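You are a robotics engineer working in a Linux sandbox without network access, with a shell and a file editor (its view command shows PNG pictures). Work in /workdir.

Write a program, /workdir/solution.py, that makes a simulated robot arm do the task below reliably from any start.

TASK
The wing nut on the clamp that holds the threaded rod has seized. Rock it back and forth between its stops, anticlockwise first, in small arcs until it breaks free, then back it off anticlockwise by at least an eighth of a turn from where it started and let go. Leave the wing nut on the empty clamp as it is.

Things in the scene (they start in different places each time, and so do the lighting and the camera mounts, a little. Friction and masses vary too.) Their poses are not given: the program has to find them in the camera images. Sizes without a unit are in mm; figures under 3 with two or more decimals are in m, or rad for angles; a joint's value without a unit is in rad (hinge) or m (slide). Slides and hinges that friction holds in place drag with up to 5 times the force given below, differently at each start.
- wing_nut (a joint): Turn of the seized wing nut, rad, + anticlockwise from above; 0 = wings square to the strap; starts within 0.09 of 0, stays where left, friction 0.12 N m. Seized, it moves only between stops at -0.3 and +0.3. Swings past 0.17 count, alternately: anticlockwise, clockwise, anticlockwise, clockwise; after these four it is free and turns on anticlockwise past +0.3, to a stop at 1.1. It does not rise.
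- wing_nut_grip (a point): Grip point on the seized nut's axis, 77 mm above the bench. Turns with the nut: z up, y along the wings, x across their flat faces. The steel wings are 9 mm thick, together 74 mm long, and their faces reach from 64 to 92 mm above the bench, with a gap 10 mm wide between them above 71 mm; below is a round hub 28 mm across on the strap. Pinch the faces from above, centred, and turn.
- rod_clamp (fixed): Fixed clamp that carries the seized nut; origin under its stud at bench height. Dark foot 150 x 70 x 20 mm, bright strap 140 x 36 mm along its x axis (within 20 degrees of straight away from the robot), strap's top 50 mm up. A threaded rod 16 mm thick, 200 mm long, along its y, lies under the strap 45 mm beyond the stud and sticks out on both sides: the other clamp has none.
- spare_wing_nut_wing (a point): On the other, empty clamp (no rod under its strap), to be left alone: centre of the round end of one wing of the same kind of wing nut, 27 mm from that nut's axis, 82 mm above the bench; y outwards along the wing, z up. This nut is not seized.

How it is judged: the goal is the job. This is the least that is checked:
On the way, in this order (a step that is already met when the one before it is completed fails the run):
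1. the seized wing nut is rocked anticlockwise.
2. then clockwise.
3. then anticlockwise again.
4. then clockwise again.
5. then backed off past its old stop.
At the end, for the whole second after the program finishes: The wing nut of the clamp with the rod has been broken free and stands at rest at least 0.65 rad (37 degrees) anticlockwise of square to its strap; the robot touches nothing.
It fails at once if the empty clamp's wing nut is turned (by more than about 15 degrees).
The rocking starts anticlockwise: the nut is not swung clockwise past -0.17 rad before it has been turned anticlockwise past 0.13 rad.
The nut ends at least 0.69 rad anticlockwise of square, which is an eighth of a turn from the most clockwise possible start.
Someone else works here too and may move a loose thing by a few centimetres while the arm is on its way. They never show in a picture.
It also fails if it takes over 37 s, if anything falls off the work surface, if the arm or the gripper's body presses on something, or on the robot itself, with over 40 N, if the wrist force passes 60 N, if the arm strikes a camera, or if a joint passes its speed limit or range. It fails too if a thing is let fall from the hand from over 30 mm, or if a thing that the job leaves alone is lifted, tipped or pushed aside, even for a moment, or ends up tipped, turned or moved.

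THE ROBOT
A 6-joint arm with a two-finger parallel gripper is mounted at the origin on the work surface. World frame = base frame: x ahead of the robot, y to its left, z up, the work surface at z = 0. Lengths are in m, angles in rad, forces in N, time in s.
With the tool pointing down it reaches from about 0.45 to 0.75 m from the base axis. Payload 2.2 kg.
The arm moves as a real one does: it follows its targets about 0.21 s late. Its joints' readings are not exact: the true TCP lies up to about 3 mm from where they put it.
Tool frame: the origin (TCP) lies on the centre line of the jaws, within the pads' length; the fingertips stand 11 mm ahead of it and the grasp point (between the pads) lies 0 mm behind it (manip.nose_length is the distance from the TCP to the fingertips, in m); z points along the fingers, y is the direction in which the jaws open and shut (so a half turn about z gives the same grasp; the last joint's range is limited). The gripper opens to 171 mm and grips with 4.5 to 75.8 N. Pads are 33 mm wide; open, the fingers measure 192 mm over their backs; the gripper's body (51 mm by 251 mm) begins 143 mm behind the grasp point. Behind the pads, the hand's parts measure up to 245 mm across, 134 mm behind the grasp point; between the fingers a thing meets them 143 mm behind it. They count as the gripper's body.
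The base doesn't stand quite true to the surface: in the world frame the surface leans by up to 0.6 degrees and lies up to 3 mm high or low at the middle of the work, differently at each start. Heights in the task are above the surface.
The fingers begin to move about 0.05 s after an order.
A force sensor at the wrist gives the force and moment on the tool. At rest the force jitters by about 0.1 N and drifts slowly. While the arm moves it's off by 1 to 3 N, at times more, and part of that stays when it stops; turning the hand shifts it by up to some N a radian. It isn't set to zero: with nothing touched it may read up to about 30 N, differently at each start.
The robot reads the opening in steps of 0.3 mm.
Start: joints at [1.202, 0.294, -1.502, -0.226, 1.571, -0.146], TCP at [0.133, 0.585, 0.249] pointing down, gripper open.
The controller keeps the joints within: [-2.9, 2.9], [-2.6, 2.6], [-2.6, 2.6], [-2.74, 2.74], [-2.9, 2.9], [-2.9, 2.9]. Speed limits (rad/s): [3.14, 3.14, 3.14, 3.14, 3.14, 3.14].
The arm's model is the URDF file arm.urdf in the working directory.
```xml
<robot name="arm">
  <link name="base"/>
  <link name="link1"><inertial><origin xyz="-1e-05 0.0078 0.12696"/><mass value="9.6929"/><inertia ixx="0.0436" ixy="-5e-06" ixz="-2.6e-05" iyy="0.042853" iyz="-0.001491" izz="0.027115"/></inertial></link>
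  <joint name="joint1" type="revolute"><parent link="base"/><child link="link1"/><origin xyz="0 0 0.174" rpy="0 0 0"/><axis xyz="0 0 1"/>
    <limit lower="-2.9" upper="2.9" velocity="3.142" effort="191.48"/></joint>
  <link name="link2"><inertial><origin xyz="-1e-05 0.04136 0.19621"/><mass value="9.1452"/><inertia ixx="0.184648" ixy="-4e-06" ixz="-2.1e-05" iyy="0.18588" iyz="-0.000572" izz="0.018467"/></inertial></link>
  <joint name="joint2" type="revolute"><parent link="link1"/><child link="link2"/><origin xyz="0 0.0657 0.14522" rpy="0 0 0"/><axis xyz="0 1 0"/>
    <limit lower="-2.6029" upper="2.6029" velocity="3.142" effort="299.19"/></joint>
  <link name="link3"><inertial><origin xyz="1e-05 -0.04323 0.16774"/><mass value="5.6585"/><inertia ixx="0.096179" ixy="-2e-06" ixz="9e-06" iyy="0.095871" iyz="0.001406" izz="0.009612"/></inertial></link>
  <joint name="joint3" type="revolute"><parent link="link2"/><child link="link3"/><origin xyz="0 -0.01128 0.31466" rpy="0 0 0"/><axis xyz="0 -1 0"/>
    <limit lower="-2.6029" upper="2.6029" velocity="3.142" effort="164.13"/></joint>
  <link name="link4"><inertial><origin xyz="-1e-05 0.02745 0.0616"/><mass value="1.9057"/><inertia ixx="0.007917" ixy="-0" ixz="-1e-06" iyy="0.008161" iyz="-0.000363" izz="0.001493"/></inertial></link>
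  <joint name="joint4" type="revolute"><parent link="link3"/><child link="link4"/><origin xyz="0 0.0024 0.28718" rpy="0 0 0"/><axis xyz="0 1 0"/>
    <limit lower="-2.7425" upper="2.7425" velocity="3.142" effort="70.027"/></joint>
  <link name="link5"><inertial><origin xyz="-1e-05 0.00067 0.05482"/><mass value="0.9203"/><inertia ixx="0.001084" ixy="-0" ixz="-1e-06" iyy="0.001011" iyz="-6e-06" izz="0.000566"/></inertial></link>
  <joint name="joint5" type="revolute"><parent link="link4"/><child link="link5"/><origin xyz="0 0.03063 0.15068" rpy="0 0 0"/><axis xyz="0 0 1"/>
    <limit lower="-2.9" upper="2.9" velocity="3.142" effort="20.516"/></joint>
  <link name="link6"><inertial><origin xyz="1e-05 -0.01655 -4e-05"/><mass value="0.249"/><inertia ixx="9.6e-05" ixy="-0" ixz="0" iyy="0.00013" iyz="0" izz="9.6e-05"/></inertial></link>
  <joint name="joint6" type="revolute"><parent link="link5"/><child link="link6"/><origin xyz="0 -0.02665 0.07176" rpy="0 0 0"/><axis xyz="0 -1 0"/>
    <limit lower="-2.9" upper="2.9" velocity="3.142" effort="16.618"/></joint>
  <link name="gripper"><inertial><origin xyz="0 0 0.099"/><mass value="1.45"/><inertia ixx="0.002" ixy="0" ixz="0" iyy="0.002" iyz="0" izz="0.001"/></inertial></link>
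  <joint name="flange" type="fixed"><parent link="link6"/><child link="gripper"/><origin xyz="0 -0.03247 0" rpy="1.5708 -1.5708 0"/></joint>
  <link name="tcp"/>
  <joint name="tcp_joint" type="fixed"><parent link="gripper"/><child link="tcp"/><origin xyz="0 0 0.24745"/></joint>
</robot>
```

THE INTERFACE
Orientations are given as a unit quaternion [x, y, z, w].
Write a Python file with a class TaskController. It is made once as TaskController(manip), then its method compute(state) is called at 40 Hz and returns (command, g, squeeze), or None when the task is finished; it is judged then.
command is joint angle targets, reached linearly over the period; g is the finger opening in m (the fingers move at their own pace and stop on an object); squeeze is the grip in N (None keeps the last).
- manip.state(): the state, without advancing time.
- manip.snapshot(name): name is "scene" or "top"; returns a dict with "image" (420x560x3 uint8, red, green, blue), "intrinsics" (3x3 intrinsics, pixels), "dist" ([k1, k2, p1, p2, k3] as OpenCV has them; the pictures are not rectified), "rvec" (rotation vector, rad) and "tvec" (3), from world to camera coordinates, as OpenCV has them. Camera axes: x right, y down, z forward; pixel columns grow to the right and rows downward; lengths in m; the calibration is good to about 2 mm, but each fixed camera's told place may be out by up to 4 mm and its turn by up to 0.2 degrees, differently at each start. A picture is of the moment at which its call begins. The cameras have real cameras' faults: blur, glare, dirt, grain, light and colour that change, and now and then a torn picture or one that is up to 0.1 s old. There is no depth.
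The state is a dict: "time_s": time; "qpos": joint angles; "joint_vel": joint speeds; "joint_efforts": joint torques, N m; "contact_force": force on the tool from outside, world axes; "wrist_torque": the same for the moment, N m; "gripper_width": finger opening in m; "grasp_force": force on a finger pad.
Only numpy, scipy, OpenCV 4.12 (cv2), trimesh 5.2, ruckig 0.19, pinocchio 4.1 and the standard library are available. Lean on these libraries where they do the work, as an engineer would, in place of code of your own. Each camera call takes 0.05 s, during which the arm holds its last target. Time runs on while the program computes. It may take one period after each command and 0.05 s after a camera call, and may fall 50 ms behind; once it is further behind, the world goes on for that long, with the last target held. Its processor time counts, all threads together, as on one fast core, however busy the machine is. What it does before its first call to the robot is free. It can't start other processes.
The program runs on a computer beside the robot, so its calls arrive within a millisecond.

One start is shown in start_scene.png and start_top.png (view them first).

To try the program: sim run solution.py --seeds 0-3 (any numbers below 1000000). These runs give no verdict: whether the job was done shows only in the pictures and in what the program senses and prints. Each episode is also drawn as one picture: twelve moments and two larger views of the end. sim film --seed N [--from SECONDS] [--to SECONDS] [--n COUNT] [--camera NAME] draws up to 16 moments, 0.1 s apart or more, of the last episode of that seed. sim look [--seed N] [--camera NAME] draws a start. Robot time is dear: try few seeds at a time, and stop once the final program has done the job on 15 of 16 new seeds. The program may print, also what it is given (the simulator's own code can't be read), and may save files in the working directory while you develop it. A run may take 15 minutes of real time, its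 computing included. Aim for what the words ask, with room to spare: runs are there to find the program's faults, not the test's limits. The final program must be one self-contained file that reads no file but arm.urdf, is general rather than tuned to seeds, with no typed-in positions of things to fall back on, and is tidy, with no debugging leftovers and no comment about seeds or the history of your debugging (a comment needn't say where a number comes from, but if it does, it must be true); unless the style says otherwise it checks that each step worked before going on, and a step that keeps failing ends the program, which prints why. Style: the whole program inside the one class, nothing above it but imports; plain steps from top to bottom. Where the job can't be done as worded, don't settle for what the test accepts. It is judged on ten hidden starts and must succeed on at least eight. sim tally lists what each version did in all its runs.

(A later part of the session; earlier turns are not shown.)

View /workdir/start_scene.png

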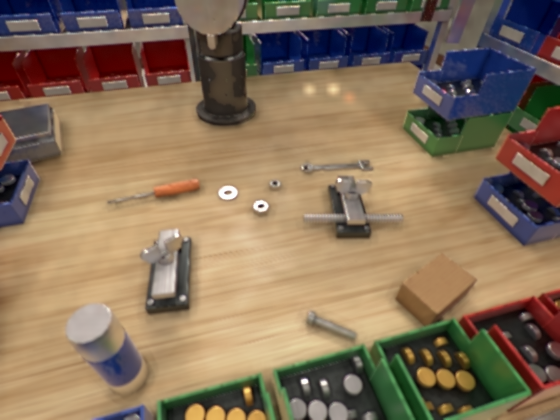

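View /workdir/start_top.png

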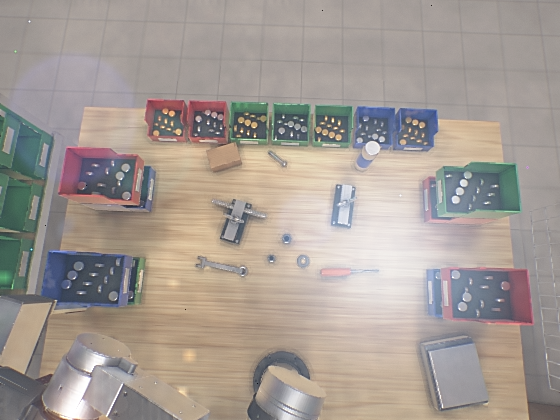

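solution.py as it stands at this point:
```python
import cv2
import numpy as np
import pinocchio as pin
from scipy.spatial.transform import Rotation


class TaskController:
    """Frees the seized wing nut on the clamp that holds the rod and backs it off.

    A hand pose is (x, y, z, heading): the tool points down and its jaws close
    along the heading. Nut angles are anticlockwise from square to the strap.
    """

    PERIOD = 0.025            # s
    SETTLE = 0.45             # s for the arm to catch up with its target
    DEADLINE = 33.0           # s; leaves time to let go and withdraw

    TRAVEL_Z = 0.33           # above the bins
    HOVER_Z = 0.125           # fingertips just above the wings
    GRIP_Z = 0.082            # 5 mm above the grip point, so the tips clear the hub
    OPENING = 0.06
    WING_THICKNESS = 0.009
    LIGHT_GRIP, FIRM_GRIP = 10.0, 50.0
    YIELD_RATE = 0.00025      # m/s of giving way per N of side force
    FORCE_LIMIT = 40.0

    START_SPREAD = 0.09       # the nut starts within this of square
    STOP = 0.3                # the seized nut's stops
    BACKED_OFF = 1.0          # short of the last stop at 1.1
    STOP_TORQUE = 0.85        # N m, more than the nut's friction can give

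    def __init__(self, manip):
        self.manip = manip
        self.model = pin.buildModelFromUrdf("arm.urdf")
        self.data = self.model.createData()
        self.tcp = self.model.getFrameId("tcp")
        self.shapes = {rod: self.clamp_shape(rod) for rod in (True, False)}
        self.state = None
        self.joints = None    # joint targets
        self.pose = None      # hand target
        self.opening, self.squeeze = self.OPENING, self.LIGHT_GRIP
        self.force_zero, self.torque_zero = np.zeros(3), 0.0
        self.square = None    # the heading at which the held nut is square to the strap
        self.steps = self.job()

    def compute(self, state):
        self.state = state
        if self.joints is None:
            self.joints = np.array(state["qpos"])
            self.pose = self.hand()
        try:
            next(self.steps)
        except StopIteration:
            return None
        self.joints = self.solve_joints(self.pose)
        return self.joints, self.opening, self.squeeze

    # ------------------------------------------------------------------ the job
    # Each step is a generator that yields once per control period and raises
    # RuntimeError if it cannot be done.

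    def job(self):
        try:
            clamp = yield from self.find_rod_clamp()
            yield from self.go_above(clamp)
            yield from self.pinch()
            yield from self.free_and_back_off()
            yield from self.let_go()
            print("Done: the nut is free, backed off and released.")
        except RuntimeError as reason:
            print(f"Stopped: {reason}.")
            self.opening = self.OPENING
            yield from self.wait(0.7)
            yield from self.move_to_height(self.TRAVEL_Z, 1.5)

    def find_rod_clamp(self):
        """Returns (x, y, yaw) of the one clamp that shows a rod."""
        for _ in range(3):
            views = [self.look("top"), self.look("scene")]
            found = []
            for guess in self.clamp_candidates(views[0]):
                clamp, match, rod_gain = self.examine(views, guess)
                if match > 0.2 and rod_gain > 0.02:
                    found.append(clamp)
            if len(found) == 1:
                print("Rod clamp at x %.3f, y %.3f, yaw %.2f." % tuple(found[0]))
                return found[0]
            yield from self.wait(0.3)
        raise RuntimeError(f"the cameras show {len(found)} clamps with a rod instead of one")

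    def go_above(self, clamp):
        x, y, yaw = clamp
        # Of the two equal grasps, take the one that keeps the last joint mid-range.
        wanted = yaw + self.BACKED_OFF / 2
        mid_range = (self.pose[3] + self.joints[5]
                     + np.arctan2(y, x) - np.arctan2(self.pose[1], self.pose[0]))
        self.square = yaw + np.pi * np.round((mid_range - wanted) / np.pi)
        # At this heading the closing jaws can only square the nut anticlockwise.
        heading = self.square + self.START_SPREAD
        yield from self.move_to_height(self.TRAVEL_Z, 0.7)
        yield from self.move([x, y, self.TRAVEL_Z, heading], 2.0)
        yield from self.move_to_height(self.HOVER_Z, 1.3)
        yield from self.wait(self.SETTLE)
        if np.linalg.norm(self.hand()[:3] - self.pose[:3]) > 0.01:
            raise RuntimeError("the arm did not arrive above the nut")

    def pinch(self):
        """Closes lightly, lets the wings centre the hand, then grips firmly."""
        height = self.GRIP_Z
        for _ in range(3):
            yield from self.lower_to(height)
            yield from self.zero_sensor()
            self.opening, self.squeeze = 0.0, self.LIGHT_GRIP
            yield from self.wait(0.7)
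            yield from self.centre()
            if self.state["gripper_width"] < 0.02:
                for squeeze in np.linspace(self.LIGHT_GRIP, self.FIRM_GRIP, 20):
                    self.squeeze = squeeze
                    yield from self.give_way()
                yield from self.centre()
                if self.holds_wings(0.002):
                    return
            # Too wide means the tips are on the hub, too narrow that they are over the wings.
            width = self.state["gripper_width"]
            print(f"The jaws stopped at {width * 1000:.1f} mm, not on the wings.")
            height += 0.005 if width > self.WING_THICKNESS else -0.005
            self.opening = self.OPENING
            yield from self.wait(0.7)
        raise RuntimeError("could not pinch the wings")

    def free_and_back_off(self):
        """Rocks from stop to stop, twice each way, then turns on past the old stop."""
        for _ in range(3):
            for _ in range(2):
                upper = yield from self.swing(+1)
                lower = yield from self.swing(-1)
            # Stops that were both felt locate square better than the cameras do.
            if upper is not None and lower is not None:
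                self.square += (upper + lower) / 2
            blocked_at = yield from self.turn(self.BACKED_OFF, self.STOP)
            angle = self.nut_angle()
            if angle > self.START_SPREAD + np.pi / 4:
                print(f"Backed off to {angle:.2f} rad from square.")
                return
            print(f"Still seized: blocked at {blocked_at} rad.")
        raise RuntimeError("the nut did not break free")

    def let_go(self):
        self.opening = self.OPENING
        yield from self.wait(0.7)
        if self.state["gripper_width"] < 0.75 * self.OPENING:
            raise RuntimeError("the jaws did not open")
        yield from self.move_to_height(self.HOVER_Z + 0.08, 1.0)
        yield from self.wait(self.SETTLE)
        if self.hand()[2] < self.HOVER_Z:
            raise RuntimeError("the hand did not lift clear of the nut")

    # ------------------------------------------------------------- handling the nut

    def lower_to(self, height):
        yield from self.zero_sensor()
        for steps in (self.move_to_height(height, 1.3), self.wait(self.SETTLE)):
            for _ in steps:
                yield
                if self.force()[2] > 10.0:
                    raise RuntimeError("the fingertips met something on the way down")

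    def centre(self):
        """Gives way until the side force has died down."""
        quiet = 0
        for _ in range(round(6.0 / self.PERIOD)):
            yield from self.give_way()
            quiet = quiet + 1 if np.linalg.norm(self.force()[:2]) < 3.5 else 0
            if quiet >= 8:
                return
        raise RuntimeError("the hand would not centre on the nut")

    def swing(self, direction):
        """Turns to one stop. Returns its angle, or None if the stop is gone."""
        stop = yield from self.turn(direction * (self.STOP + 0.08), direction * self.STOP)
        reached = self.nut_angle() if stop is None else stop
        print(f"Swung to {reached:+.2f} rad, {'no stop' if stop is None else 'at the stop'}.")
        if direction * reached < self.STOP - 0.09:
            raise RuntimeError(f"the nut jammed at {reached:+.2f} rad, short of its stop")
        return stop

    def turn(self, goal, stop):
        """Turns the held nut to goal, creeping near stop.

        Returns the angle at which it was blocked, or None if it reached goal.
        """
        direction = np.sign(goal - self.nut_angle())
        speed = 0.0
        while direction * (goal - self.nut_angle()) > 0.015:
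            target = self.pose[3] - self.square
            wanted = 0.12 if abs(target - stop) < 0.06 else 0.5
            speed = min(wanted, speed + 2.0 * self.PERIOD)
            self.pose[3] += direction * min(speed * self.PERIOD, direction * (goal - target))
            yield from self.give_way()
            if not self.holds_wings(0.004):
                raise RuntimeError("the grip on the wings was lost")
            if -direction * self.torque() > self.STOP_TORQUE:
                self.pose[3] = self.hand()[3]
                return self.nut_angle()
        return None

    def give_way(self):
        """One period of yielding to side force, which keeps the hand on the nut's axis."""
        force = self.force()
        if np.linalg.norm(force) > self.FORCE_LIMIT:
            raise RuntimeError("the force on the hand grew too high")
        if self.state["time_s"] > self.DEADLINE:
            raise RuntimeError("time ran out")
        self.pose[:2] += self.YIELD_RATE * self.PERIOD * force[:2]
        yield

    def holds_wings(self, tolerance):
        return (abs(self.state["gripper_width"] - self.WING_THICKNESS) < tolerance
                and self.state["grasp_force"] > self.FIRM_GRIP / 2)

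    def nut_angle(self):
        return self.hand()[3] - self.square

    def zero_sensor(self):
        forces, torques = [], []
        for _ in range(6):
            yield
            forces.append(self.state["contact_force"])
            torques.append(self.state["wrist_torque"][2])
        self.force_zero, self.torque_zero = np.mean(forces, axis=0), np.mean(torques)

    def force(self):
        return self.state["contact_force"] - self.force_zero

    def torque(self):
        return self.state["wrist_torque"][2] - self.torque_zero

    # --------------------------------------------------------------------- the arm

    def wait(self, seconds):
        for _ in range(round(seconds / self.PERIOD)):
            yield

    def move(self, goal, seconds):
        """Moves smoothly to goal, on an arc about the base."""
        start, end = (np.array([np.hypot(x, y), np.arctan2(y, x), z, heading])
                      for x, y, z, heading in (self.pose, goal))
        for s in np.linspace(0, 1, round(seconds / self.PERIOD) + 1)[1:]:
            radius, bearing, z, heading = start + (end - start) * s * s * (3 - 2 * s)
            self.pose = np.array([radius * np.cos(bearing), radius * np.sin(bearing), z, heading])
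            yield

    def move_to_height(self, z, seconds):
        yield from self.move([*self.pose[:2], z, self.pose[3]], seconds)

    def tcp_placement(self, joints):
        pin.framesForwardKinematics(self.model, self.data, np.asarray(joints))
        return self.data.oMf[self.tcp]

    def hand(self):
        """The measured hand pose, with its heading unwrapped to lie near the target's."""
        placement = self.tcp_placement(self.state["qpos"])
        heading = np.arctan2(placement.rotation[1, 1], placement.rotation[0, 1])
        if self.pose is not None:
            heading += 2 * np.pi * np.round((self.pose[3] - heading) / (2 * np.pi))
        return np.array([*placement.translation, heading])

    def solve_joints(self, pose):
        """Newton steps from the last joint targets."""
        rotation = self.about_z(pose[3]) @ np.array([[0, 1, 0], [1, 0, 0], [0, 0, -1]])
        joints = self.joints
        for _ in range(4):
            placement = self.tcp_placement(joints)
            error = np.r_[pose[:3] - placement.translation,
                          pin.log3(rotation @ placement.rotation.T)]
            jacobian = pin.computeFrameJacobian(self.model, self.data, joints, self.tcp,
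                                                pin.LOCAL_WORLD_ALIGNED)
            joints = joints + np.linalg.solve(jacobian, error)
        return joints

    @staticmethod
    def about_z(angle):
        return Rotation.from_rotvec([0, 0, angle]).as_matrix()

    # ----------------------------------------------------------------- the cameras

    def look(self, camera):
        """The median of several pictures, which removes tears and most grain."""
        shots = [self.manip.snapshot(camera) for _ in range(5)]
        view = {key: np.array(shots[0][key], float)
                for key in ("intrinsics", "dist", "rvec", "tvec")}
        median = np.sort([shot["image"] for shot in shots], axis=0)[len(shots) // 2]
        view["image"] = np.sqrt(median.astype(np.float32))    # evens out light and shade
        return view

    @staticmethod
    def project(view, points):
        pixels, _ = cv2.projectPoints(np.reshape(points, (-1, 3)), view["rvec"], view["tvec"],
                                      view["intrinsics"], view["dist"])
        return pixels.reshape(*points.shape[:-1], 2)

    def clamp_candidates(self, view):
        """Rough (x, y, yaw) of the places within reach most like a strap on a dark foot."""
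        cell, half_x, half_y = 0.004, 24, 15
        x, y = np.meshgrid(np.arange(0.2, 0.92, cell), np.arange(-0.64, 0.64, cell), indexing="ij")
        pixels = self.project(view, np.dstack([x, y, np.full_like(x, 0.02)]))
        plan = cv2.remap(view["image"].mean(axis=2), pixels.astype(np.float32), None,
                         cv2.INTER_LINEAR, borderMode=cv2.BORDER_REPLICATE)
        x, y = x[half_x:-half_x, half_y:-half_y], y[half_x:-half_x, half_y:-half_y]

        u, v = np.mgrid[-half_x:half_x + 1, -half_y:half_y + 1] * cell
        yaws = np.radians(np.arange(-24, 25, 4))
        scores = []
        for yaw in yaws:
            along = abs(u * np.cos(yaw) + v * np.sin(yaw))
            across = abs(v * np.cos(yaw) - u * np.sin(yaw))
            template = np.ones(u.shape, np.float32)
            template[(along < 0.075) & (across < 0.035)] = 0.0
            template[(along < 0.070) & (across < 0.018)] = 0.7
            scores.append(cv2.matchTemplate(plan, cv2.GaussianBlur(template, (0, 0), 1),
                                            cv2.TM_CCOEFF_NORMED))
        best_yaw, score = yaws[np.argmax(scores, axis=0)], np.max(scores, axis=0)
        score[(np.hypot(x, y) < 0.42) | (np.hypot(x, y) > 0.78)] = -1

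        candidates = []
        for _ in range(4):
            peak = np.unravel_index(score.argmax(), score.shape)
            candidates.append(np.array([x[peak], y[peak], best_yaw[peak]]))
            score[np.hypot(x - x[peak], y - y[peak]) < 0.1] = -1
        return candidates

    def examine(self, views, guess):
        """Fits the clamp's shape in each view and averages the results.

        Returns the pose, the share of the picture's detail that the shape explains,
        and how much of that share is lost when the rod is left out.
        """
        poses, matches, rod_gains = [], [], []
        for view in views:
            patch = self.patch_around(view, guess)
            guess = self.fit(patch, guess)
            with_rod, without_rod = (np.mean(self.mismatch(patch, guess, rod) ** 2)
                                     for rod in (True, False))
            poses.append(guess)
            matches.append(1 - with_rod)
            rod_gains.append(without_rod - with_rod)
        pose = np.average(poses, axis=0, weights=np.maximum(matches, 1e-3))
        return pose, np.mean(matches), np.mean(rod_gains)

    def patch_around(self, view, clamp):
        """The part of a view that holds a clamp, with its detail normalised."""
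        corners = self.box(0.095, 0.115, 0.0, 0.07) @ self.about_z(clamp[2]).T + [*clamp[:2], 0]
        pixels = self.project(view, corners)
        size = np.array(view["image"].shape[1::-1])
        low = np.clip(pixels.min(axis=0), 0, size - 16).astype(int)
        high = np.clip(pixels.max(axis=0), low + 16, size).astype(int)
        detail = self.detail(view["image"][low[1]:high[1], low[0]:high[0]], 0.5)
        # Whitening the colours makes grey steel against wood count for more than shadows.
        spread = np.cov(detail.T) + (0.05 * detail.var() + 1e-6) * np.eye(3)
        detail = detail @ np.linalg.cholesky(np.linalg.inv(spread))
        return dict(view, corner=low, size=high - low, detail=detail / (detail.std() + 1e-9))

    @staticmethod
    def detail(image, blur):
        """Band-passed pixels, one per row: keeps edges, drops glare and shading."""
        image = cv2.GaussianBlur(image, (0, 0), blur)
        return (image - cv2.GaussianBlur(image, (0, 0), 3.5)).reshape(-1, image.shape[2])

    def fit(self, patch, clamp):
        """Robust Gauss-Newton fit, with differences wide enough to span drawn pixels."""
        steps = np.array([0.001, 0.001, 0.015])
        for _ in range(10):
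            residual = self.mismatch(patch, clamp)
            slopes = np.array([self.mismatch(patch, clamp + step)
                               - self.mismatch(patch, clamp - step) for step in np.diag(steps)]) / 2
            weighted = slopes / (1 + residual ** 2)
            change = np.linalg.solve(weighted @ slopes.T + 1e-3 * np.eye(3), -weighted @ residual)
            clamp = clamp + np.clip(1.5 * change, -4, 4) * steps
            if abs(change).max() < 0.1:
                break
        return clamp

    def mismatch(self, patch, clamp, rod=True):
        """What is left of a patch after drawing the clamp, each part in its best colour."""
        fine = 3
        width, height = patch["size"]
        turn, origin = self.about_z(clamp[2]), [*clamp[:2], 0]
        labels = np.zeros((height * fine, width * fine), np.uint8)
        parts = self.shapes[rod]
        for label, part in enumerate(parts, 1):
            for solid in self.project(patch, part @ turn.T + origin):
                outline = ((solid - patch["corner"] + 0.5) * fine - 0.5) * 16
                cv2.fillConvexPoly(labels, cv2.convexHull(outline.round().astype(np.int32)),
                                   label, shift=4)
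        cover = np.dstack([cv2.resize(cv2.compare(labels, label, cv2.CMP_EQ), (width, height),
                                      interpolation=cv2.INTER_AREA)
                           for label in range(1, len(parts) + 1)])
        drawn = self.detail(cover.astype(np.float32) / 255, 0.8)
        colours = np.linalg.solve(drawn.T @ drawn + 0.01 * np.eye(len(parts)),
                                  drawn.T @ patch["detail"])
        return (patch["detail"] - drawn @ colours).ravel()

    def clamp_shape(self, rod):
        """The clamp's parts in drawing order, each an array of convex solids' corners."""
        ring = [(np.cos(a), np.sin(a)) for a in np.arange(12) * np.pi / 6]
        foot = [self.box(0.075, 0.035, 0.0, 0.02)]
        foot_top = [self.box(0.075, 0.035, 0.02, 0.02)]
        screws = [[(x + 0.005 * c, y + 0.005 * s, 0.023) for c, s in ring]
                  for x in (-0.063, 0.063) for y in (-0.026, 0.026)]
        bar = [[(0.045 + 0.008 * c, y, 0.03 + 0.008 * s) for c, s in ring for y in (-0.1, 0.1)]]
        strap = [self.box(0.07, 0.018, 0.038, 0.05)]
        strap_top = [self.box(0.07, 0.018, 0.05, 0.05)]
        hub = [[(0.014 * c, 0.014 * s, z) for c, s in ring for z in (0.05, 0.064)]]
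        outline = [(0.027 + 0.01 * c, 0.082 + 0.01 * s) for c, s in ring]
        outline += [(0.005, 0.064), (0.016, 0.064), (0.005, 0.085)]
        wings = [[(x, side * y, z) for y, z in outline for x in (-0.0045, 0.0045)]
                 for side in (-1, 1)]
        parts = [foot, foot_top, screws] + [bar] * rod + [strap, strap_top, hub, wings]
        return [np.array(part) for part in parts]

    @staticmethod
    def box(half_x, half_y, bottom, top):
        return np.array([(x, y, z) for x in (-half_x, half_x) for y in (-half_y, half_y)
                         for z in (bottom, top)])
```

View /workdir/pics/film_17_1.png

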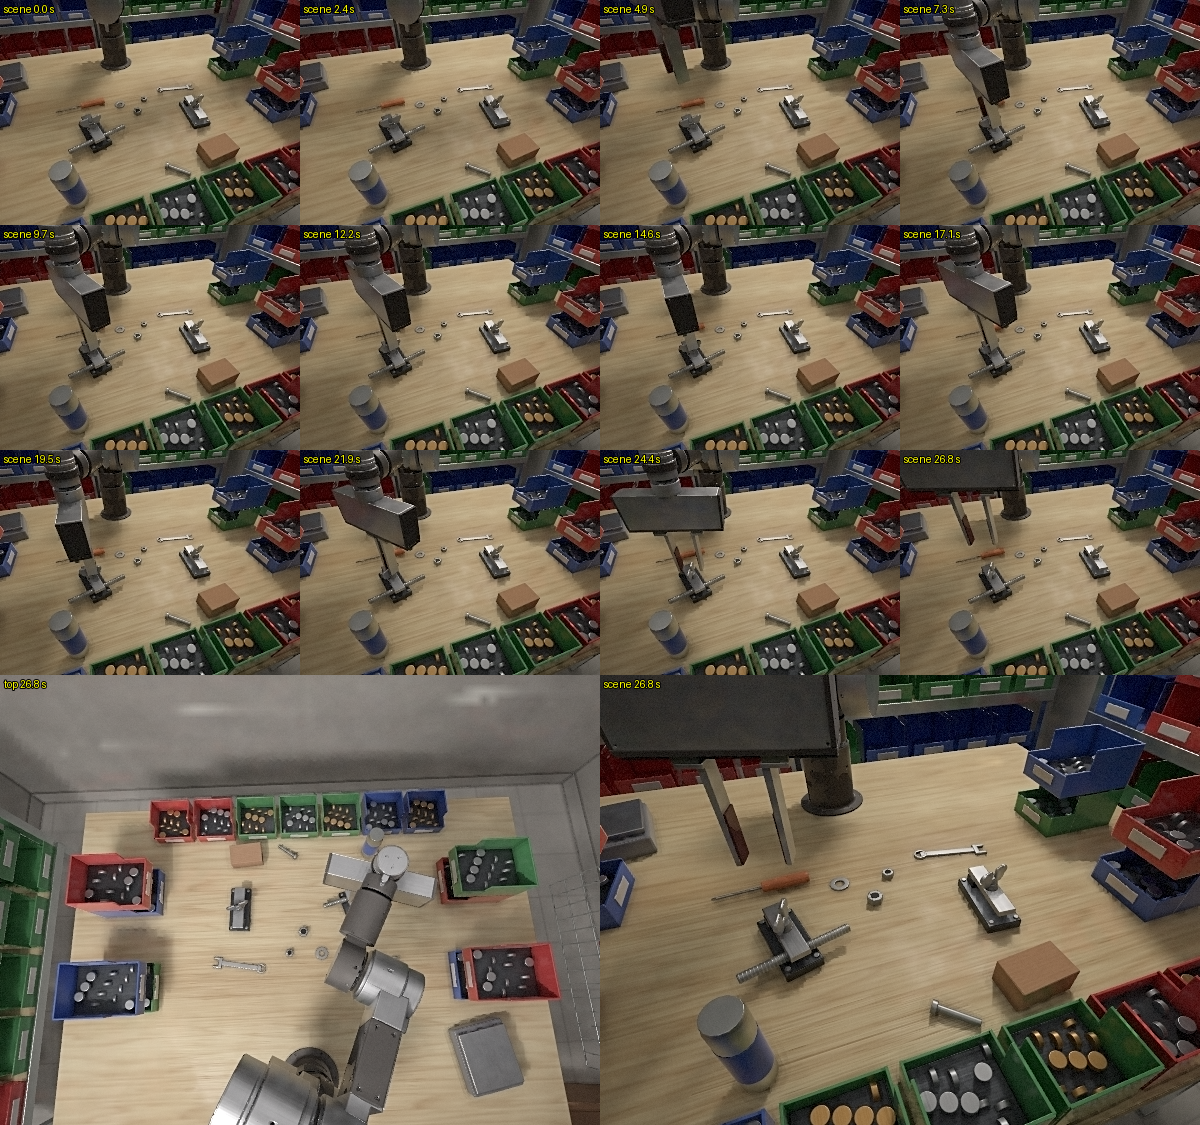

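```bash
cd /workdir; python3 - <<'E'
s=open('solution.py').read()
def rep(a,b):
    global s
    assert s.count(a)==1,a
    s=s.replace(a,b)
rep("= 10.0, 50.0","= 8.0, 60.0")
rep("STOP_TORQUE = 0.85 ","STOP_TORQUE = 1.05 ")
rep("FORCE_LIMIT = 40.0","FORCE_LIMIT = 45.0")
rep("[:2]) < 3.5 else","[:2]) < 5.0 else")
rep("        self.steps = self.job()","        self.track = []       # measured hand poses while turning the nut\n        self.steps = self.job()")
rep("""            self.pose[3] += direction * min(speed * self.PERIOD, direction * (goal - target))
""","""            self.orbit(direction * min(speed * self.PERIOD, direction * (goal - target)))
""")
rep('''    def give_way(self):
        """One period of yielding to side force, which keeps the hand on the nut's axis."""
''','''    def orbit(self, angle):
        """Turns the hand's target about the nut's axis, as fitted to the path so far.

        A grip that is off centre carries the hand round a small circle; in complex
        numbers, position = axis + offset * exp(i * heading).
        """
        self.track.append(self.hand())
        track = np.array(self.track)
        positions, turns = track[:, 0] + 1j * track[:, 1], np.exp(1j * track[:, 3])
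        turns -= turns.mean()
        offset = np.vdot(turns, positions) / (np.vdot(turns, turns) + 0.02)
        shift = offset * np.exp(1j * self.pose[3]) * (np.exp(1j * angle) - 1)
        self.pose += [shift.real, shift.imag, 0.0, angle]

    def give_way(self):
        """One period of yielding to side force."""
''')
rep("""        for _ in range(3):
            for _ in range(2):
""","""        for _ in range(2):
            for _ in range(2):
""")
rep("blocked_at = yield from self.turn","yield from self.turn")
rep("blocked at {blocked_at} rad","blocked at {angle:.2f} rad")
rep("Returns its angle, or None if the stop is gone.","Returns its angle, or None if no stop was felt.")
rep("0.12 if abs(target - stop) < 0.06 else 0.5","0.12 if abs(target - stop) < 0.06 else 0.45")
open('solution.py','w').write(s)

import pickle,glob,cv2,numpy as np
d=pickle.load(open(sorted(glob.glob('data/s_1*'))[4],'rb'))
cv2.imwrite('/tmp/p.png',np.hstack([d[n][0]['image'][...,::-1] for n in('scene','top')]))
E
cat solution.py dev/wrap.txt > dev/logged.py; sim run dev/logged.py --seeds 1,4,5,6 || sim run dev/logged.py --seeds 4-6
```

View /tmp/p.png

```text
seed 1: ran (25.79 s, 1.34 s of it while the program computed)
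  peaks (forces smoothed over 0.04 s; joint_speed as a share of its limit): {'wrist_N': 17.54, 'joint_speed': 0.4}
  printed:
    Rod clamp at x 0.530, y -0.176, yaw 0.27.
    Swung to +0.32 rad, at the stop.
    Swung to -0.31 rad, at the stop.
    Swung to +0.32 rad, at the stop.
    Swung to -0.31 rad, at the stop.
    Backed off to 0.99 rad from square.
    Done: the nut is free, backed off and released.
    log 527179 q6 [np.float64(-0.19), np.float64(1.15)]
    shift mm [-2.4 -3.  -0. ]
seed 4: ran (25.69 s, 0.97 s of it while the program computed)
  peaks (forces smoothed over 0.04 s; joint_speed as a share of its limit): {'wrist_N': 20.73, 'joint_speed': 0.48}
  printed:
    Rod clamp at x 0.590, y 0.176, yaw -0.25.
    Swung to +0.32 rad, at the stop.
    Swung to -0.31 rad, at the stop.
    Swung to +0.32 rad, at the stop.
    Swung to -0.31 rad, at the stop.
    Backed off to 0.99 rad from square.
    Done: the nut is free, backed off and released.
    log 597174 q6 [np.float64(-0.15), np.float64(2.28)]
    shift mm [6.4 0.1 0. ]
seed 5: ran (25.6 s, 1.1 s of it while the program computed)
  peaks (forces smoothed over 0.04 s; joint_speed as a share of its limit): {'wrist_N': 19.76, 'joint_speed': 0.4}
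  printed:
    Rod clamp at x 0.504, y -0.184, yaw -0.13.
    Swung to +0.32 rad, at the stop.
    Swung to -0.31 rad, at the stop.
    Swung to +0.34 rad, at the stop.
    Swung to -0.31 rad, at the stop.
    Backed off to 0.99 rad from square.
    Done: the nut is free, backed off and released.
    log 504183 q6 [np.float64(-0.15), np.float64(1.51)]
    shift mm [1.6 0.2 0.7]
seed 6: ran (25.29 s, 0.92 s of it while the program computed)
  peaks (forces smoothed over 0.04 s; joint_speed as a share of its limit): {'wrist_N': 20.12, 'joint_speed': 0.43}
  printed:
    Rod clamp at x 0.552, y 0.161, yaw -0.07.
    Swung to +0.31 rad, at the stop.
    Swung to -0.31 rad, at the stop.
    Swung to +0.31 rad, at the stop.
    Swung to -0.31 rad, at the stop.
    Backed off to 0.99 rad from square.
    Done: the nut is free, backed off and released.
    log 555162 q6 [np.float64(-0.15), np.float64(2.09)]
    shift mm [3.4 1.1 0.1]
seed 1 drawn, picture: /workdir/pics/film_21_1.png
seed 4 drawn, picture: /workdir/pics/film_21_4.png
seed 5 drawn, picture: /workdir/pics/film_21_5.png
seed 6 drawn, picture: /workdir/pics/film_21_6.png
4 run
```

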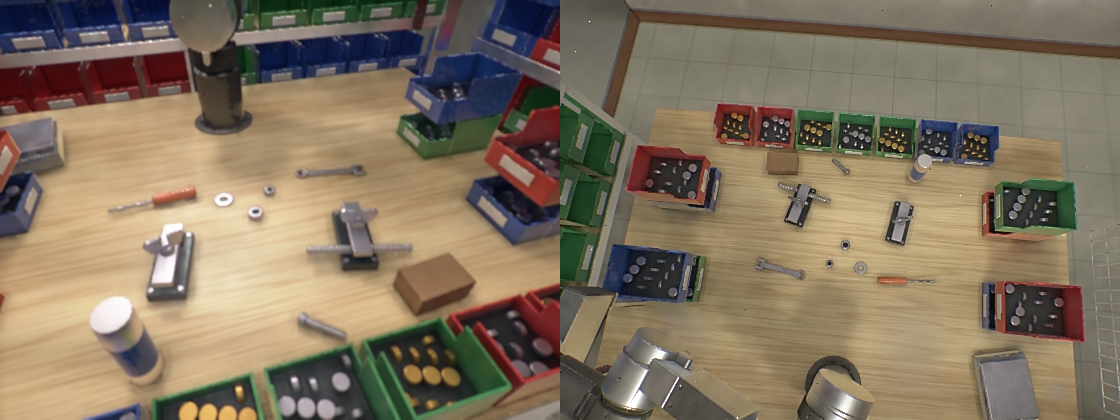

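```bash
cd /workdir; python3 - <<'E'
import pickle,glob,cv2,numpy as np
d=pickle.load(open(sorted(glob.glob('data/s_1*'))[4],'rb'))
def tri(a,b):
    P=[];U=[]
    for n,p in(('scene',a),('top',b)):
        s=d[n][0]; P.append(np.c_[cv2.Rodrigues(np.array(s['rvec']))[0],s['tvec']]); U.append(cv2.undistortPoints(np.array([[p]],float),np.array(s['intrinsics']),np.array(s['dist'])).reshape(2,1))
    X=cv2.triangulatePoints(*P,*U)[:,0]; return (X[:3]/X[3]).round(3)
print('bin',tri((521,72),(53,244)),tri((478,54),(44,298)),'can',tri((112,315),(364,162)))
E
cat > dev/fault.txt <<'E'

B2=TaskController
class TaskController(B2):
    GRIP_Z=GZ
    def find_rod_clamp(s):
        c=yield from super().find_rod_clamp()
        s.c=c
        return c+np.array(BIAS)
    def let_go(s):
        yield from super().let_go()
        yield from s.move([.4,.45,.33,s.pose[3]-1],2)
        yield from s.wait(.5)
        for n in('top','scene'):
            v=s.look(n); p=s.patch_around(v,s.c); c=s.fit(p,s.c); w=s.shapes[True][-1].copy(); e=[]; A=np.arange(-.3,1.4,.02)
            for a in A:
                s.shapes[True][-1]=w@s.about_z(a).T; e.append(np.mean(s.mismatch(p,c)**2))
            s.shapes[True][-1]=w; print(n,'sees nut at',round(A[np.argmin(e)],2))
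E
(cat solution.py dev/wrap.txt; echo "GZ=0.082;BIAS=[0.007,-0.008,0.03]"; cat dev/fault.txt) > dev/f1.py
(cat solution.py dev/wrap.txt; echo "GZ=0.071;BIAS=[0,0,0]"; cat dev/fault.txt) > dev/f2.py
sim run dev/f1.py --seeds 7; sim run dev/f2.py --seeds 8;  OMP_NUM_THREADS=1 python3 dev/ev.py 'data/s_r*.pkl' | tail -4
```

```text
bin [0.376 0.684 0.223] [0.224 0.682 0.217] can [ 0.741 -0.238  0.153]
seed 7: ran (31.0 s, 1.68 s of it while the program computed)
  peaks (forces smoothed over 0.04 s; joint_speed as a share of its limit): {'wrist_N': 26.12, 'joint_speed': 0.5}
  printed:
    Rod clamp at x 0.529, y -0.143, yaw -0.16.
    Swung to +0.28 rad, at the stop.
    Swung to -0.36 rad, at the stop.
    Swung to +0.30 rad, at the stop.
    Swung to -0.36 rad, at the stop.
    Backed off to 0.99 rad from square.
    top sees nut at 1.06
    scene sees nut at 1.04
    Done: the nut is free, backed off and released.
    log 399450 q6 [np.float64(-0.15), np.float64(2.43)]
    shift mm [ 3.3  2.6 -0.5]
seed 7 drawn, picture: /workdir/pics/film_22_7.png
1 run
seed 8: ran (32.87 s, 1.82 s of it while the program computed)
  peaks (forces smoothed over 0.04 s; joint_speed as a share of its limit): {'wrist_N': 12.14, 'joint_speed': 0.4}
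  printed:
    Rod clamp at x 0.535, y 0.218, yaw 0.17.
    The jaws stopped at 22.4 mm, not on the wings.
    Swung to +0.32 rad, at the stop.
    Swung to -0.30 rad, at the stop.
    Swung to +0.33 rad, at the stop.
    Swung to -0.30 rad, at the stop.
    Backed off to 0.99 rad from square.
    top sees nut at 1.08
    scene sees nut at 0.98
    Done: the nut is free, backed off and released.
    log 400450 q6 [np.float64(-0.15), np.float64(2.09)]
    shift mm [2.  2.2 0.1]
seed 8 drawn, picture: /workdir/pics/film_23_8.png
1 run
_r528175.pkl 2.4s 0.55 0.22 m0.42 r-0.059 | 0.53 -0.18 m0.49 r+0.141 | 0.30 -0.49 m0.08 r-0.002 | 0.33 0.55 m0.07 r+0.012 [ 5. -7.  1.] 0.69 0.28
_r555162.pkl 1.8s 0.60 -0.16 m0.49 r-0.069 | 0.55 0.16 m0.53 r+0.166 | 0.30 -0.54 m0.09 r-0.002 | 0.30 0.49 m0.05 r-0.003 [-1.  3. -2.] 0.65 0.41
_r596175.pkl 1.5s 0.56 -0.19 m0.50 r-0.063 | 0.59 0.18 m0.60 r+0.167 | 0.30 0.49 m0.05 r-0.002 | 0.30 -0.54 m0.10 r-0.009 [-4.  5.  3.] 0.69 0.51
_r597174.pkl 1.5s 0.56 -0.19 m0.50 r-0.063 | 0.59 0.18 m0.60 r+0.167 | 0.30 0.49 m0.05 r-0.002 | 0.30 -0.54 m0.10 r-0.009 [-4.  5.  3.] 0.69 0.51
```

```bash
cd /workdir; python3 - <<'E'
s=open('solution.py').read()
a="""        for _ in range(2):
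            for _ in range(2):
"""
assert a in s
s=s.replace(a,"""        for _attempt in range(2):
            for _rock in range(2):
""")
open('solution.py','w').write(s)
E
sed -n 1,215p solution.py; sim run solution.py --seeds 100-107
```

```text
import cv2
import numpy as np
import pinocchio as pin
from scipy.spatial.transform import Rotation


class TaskController:
    """Frees the seized wing nut on the clamp that holds the rod and backs it off.

    A hand pose is (x, y, z, heading): the tool points down and its jaws close
    along the heading. Nut angles are anticlockwise from square to the strap.
    """

    PERIOD = 0.025            # s
    SETTLE = 0.45             # s for the arm to catch up with its target
    DEADLINE = 33.0           # s; leaves time to let go and withdraw

    TRAVEL_Z = 0.33           # above the bins
    HOVER_Z = 0.125           # fingertips just above the wings
    GRIP_Z = 0.082            # 5 mm above the grip point, so the tips clear the hub
    OPENING = 0.06
    WING_THICKNESS = 0.009
    LIGHT_GRIP, FIRM_GRIP = 8.0, 60.0
    YIELD_RATE = 0.00025      # m/s of giving way per N of side force
    FORCE_LIMIT = 45.0

    START_SPREAD = 0.09       # the nut starts within this of square
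    STOP = 0.3                # the seized nut's stops
    BACKED_OFF = 1.0          # short of the last stop at 1.1
    STOP_TORQUE = 1.05        # N m, more than the nut's friction can give

    def __init__(self, manip):
        self.manip = manip
        self.model = pin.buildModelFromUrdf("arm.urdf")
        self.data = self.model.createData()
        self.tcp = self.model.getFrameId("tcp")
        self.shapes = {rod: self.clamp_shape(rod) for rod in (True, False)}
        self.state = None
        self.joints = None    # joint targets
        self.pose = None      # hand target
        self.opening, self.squeeze = self.OPENING, self.LIGHT_GRIP
        self.force_zero, self.torque_zero = np.zeros(3), 0.0
        self.square = None    # the heading at which the held nut is square to the strap
        self.track = []       # measured hand poses while turning the nut
        self.steps = self.job()

    def compute(self, state):
        self.state = state
        if self.joints is None:
            self.joints = np.array(state["qpos"])
            self.pose = self.hand()
        try:
            next(self.steps)
        except StopIteration:
            return None
        self.joints = self.solve_joints(self.pose)
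        return self.joints, self.opening, self.squeeze

    # ------------------------------------------------------------------ the job
    # Each step is a generator that yields once per control period and raises
    # RuntimeError if it cannot be done.

    def job(self):
        try:
            clamp = yield from self.find_rod_clamp()
            yield from self.go_above(clamp)
            yield from self.pinch()
            yield from self.free_and_back_off()
            yield from self.let_go()
            print("Done: the nut is free, backed off and released.")
        except RuntimeError as reason:
            print(f"Stopped: {reason}.")
            self.opening = self.OPENING
            yield from self.wait(0.7)
            yield from self.move_to_height(self.TRAVEL_Z, 1.5)

    def find_rod_clamp(self):
        """Returns (x, y, yaw) of the one clamp that shows a rod."""
        for _ in range(3):
            views = [self.look("top"), self.look("scene")]
            found = []
            for guess in self.clamp_candidates(views[0]):
                clamp, match, rod_gain = self.examine(views, guess)
                if match > 0.2 and rod_gain > 0.02:
                    found.append(clamp)
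            if len(found) == 1:
                print("Rod clamp at x %.3f, y %.3f, yaw %.2f." % tuple(found[0]))
                return found[0]
            yield from self.wait(0.3)
        raise RuntimeError(f"the cameras show {len(found)} clamps with a rod instead of one")

    def go_above(self, clamp):
        x, y, yaw = clamp
        # Of the two equal grasps, take the one that keeps the last joint mid-range.
        wanted = yaw + self.BACKED_OFF / 2
        mid_range = (self.pose[3] + self.joints[5]
                     + np.arctan2(y, x) - np.arctan2(self.pose[1], self.pose[0]))
        self.square = yaw + np.pi * np.round((mid_range - wanted) / np.pi)
        # At this heading the closing jaws can only square the nut anticlockwise.
        heading = self.square + self.START_SPREAD
        yield from self.move_to_height(self.TRAVEL_Z, 0.7)
        yield from self.move([x, y, self.TRAVEL_Z, heading], 2.0)
        yield from self.move_to_height(self.HOVER_Z, 1.3)
        yield from self.wait(self.SETTLE)
        if np.linalg.norm(self.hand()[:3] - self.pose[:3]) > 0.01:
            raise RuntimeError("the arm did not arrive above the nut")

    def pinch(self):
        """Closes lightly, lets the wings centre the hand, then grips firmly."""
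        height = self.GRIP_Z
        for _ in range(3):
            yield from self.lower_to(height)
            yield from self.zero_sensor()
            self.opening, self.squeeze = 0.0, self.LIGHT_GRIP
            yield from self.wait(0.7)
            yield from self.centre()
            if self.state["gripper_width"] < 0.02:
                for squeeze in np.linspace(self.LIGHT_GRIP, self.FIRM_GRIP, 20):
                    self.squeeze = squeeze
                    yield from self.give_way()
                yield from self.centre()
                if self.holds_wings(0.002):
                    return
            # Too wide means the tips are on the hub, too narrow that they are over the wings.
            width = self.state["gripper_width"]
            print(f"The jaws stopped at {width * 1000:.1f} mm, not on the wings.")
            height += 0.005 if width > self.WING_THICKNESS else -0.005
            self.opening = self.OPENING
            yield from self.wait(0.7)
        raise RuntimeError("could not pinch the wings")

    def free_and_back_off(self):
        """Rocks from stop to stop, twice each way, then turns on past the old stop."""
        for _attempt in range(2):
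            for _rock in range(2):
                upper = yield from self.swing(+1)
                lower = yield from self.swing(-1)
            # Stops that were both felt locate square better than the cameras do.
            if upper is not None and lower is not None:
                self.square += (upper + lower) / 2
            yield from self.turn(self.BACKED_OFF, self.STOP)
            angle = self.nut_angle()
            if angle > self.START_SPREAD + np.pi / 4:
                print(f"Backed off to {angle:.2f} rad from square.")
                return
            print(f"Still seized: blocked at {angle:.2f} rad.")
        raise RuntimeError("the nut did not break free")

    def let_go(self):
        self.opening = self.OPENING
        yield from self.wait(0.7)
        if self.state["gripper_width"] < 0.75 * self.OPENING:
            raise RuntimeError("the jaws did not open")
        yield from self.move_to_height(self.HOVER_Z + 0.08, 1.0)
        yield from self.wait(self.SETTLE)
        if self.hand()[2] < self.HOVER_Z:
            raise RuntimeError("the hand did not lift clear of the nut")

    # ------------------------------------------------------------- handling the nut

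    def lower_to(self, height):
        yield from self.zero_sensor()
        for steps in (self.move_to_height(height, 1.3), self.wait(self.SETTLE)):
            for _ in steps:
                yield
                if self.force()[2] > 10.0:
                    raise RuntimeError("the fingertips met something on the way down")

    def centre(self):
        """Gives way until the side force has died down."""
        quiet = 0
        for _ in range(round(6.0 / self.PERIOD)):
            yield from self.give_way()
            quiet = quiet + 1 if np.linalg.norm(self.force()[:2]) < 5.0 else 0
            if quiet >= 8:
                return
        raise RuntimeError("the hand would not centre on the nut")

    def swing(self, direction):
        """Turns to one stop. Returns its angle, or None if no stop was felt."""
        stop = yield from self.turn(direction * (self.STOP + 0.08), direction * self.STOP)
        reached = self.nut_angle() if stop is None else stop
        print(f"Swung to {reached:+.2f} rad, {'no stop' if stop is None else 'at the stop'}.")
        if direction * reached < self.STOP - 0.09:
            raise RuntimeError(f"the nut jammed at {reached:+.2f} rad, short of its stop")
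        return stop

    def turn(self, goal, stop):
        """Turns the held nut to goal, creeping near stop.

        Returns the angle at which it was blocked, or None if it reached goal.
        """
        direction = np.sign(goal - self.nut_angle())
        speed = 0.0
        while direction * (goal - self.nut_angle()) > 0.015:
            target = self.pose[3] - self.square
            wanted = 0.12 if abs(target - stop) < 0.06 else 0.45
            speed = min(wanted, speed + 2.0 * self.PERIOD)
            self.orbit(direction * min(speed * self.PERIOD, direction * (goal - target)))
            yield from self.give_way()
            if not self.holds_wings(0.004):
                raise RuntimeError("the grip on the wings was lost")
            if -direction * self.torque() > self.STOP_TORQUE:
                self.pose[3] = self.hand()[3]
                return self.nut_angle()
        return None

    def orbit(self, angle):
        """Turns the hand's target about the nut's axis, as fitted to the path so far.

        A grip that is off centre carries the hand round a small circle; in complex
        numbers, position = axis + offset * exp(i * heading).
        """
        self.track.append(self.hand())
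        track = np.array(self.track)
seed 100: ran (24.93 s, 0.93 s of it while the program computed)
  peaks (forces smoothed over 0.04 s; joint_speed as a share of its limit): {'wrist_N': 15.82, 'joint_speed': 0.48}
  printed:
    Rod clamp at x 0.583, y 0.181, yaw -0.28.
    Swung to +0.32 rad, at the stop.
    Swung to -0.31 rad, at the stop.
    Swung to +0.33 rad, at the stop.
    Swung to -0.31 rad, at the stop.
    Backed off to 0.99 rad from square.
    Done: the nut is free, backed off and released.
seed 101: ran (34.14 s, 0.89 s of it while the program computed)
  peaks (forces smoothed over 0.04 s; joint_speed as a share of its limit): {'wrist_N': 9.33, 'joint_speed': 0.38}
  printed:
    Rod clamp at x 0.530, y -0.135, yaw 0.05.
    Swung to +0.31 rad, at the stop.
    Swung to -0.30 rad, at the stop.
    Swung to +0.32 rad, at the stop.
    Swung to -0.30 rad, at the stop.
    Still seized: blocked at 0.55 rad.
    Swung to +0.39 rad, no stop.
    Swung to -0.31 rad, at the stop.
    Swung to +0.37 rad, no stop.
    Swung to -0.31 rad, at the stop.
    Still seized: blocked at 0.55 rad.
    Stopped: the nut did not break free.
seed 102: ran (24.64 s, 0.97 s of it while the program computed)
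  peaks (forces smoothed over 0.04 s; joint_speed as a share of its limit): {'wrist_N': 9.13, 'joint_speed': 0.45}
  printed:
    Rod clamp at x 0.517, y 0.184, yaw -0.12.
    Swung to +0.31 rad, at the stop.
    Swung to -0.31 rad, at the stop.
    Swung to +0.32 rad, at the stop.
    Swung to -0.31 rad, at the stop.
    Backed off to 0.99 rad from square.
    Done: the nut is free, backed off and released.
seed 103: ran (25.21 s, 1.08 s of it while the program computed)
  peaks (forces smoothed over 0.04 s; joint_speed as a share of its limit): {'wrist_N': 12.14, 'joint_speed': 0.4}
  printed:
    Rod clamp at x 0.585, y -0.203, yaw 0.22.
    Swung to +0.33 rad, at the stop.
    Swung to -0.31 rad, at the stop.
    Swung to +0.33 rad, at the stop.
    Swung to -0.31 rad, at the stop.
    Backed off to 0.99 rad from square.
    Done: the nut is free, backed off and released.
seed 104: ran (25.4 s, 0.92 s of it while the program computed)
  peaks (forces smoothed over 0.04 s; joint_speed as a share of its limit): {'wrist_N': 20.78, 'joint_speed': 0.48}
  printed:
    Rod clamp at x 0.582, y 0.192, yaw -0.22.
    Swung to +0.32 rad, at the stop.
    Swung to -0.31 rad, at the stop.
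    Swung to +0.32 rad, at the stop.
    Swung to -0.31 rad, at the stop.
    Backed off to 0.99 rad from square.
    Done: the nut is free, backed off and released.
seed 105: ran (25.73 s, 1.08 s of it while the program computed)
  peaks (forces smoothed over 0.04 s; joint_speed as a share of its limit): {'wrist_N': 23.25, 'joint_speed': 0.44}
  printed:
    Rod clamp at x 0.568, y 0.224, yaw 0.00.
    Swung to +0.32 rad, at the stop.
    Swung to -0.31 rad, at the stop.
    Swung to +0.32 rad, at the stop.
    Swung to -0.31 rad, at the stop.
    Backed off to 0.99 rad from square.
    Done: the nut is free, backed off and released.
seed 106: ran (25.39 s, 0.87 s of it while the program computed)
  peaks (forces smoothed over 0.04 s; joint_speed as a share of its limit): {'wrist_N': 21.6, 'joint_speed': 0.4}
  printed:
    Rod clamp at x 0.595, y -0.210, yaw -0.03.
    Swung to +0.32 rad, at the stop.
    Swung to -0.31 rad, at the stop.
    Swung to +0.33 rad, at the stop.
    Swung to -0.31 rad, at the stop.
    Backed off to 0.99 rad from square.
    Done: the nut is free, backed off and released.
seed 107: ran (25.17 s, 1.27 s of it while the program computed)
  peaks (forces smoothed over 0.04 s; joint_speed as a share of its limit): {'wrist_N': 12.56, 'joint_speed': 0.38}
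  printed:
    Rod clamp at x 0.567, y 0.168, yaw 0.13.
    Swung to +0.33 rad, at the stop.
    Swung to -0.30 rad, at the stop.
    Swung to +0.33 rad, at the stop.
    Swung to -0.30 rad, at the stop.
    Backed off to 0.99 rad from square.
    Done: the nut is free, backed off and released.
seed 100 drawn, picture: /workdir/pics/film_31_100.png
seed 101 drawn, picture: /workdir/pics/film_31_101.png
seed 102 drawn, picture: /workdir/pics/film_31_102.png
seed 103 drawn, picture: /workdir/pics/film_31_103.png
seed 104 drawn, picture: /workdir/pics/film_31_104.png
seed 105 drawn, picture: /workdir/pics/film_31_105.png
seed 106 drawn, picture: /workdir/pics/film_31_106.png
seed 107 drawn, picture: /workdir/pics/film_31_107.png
8 run
```

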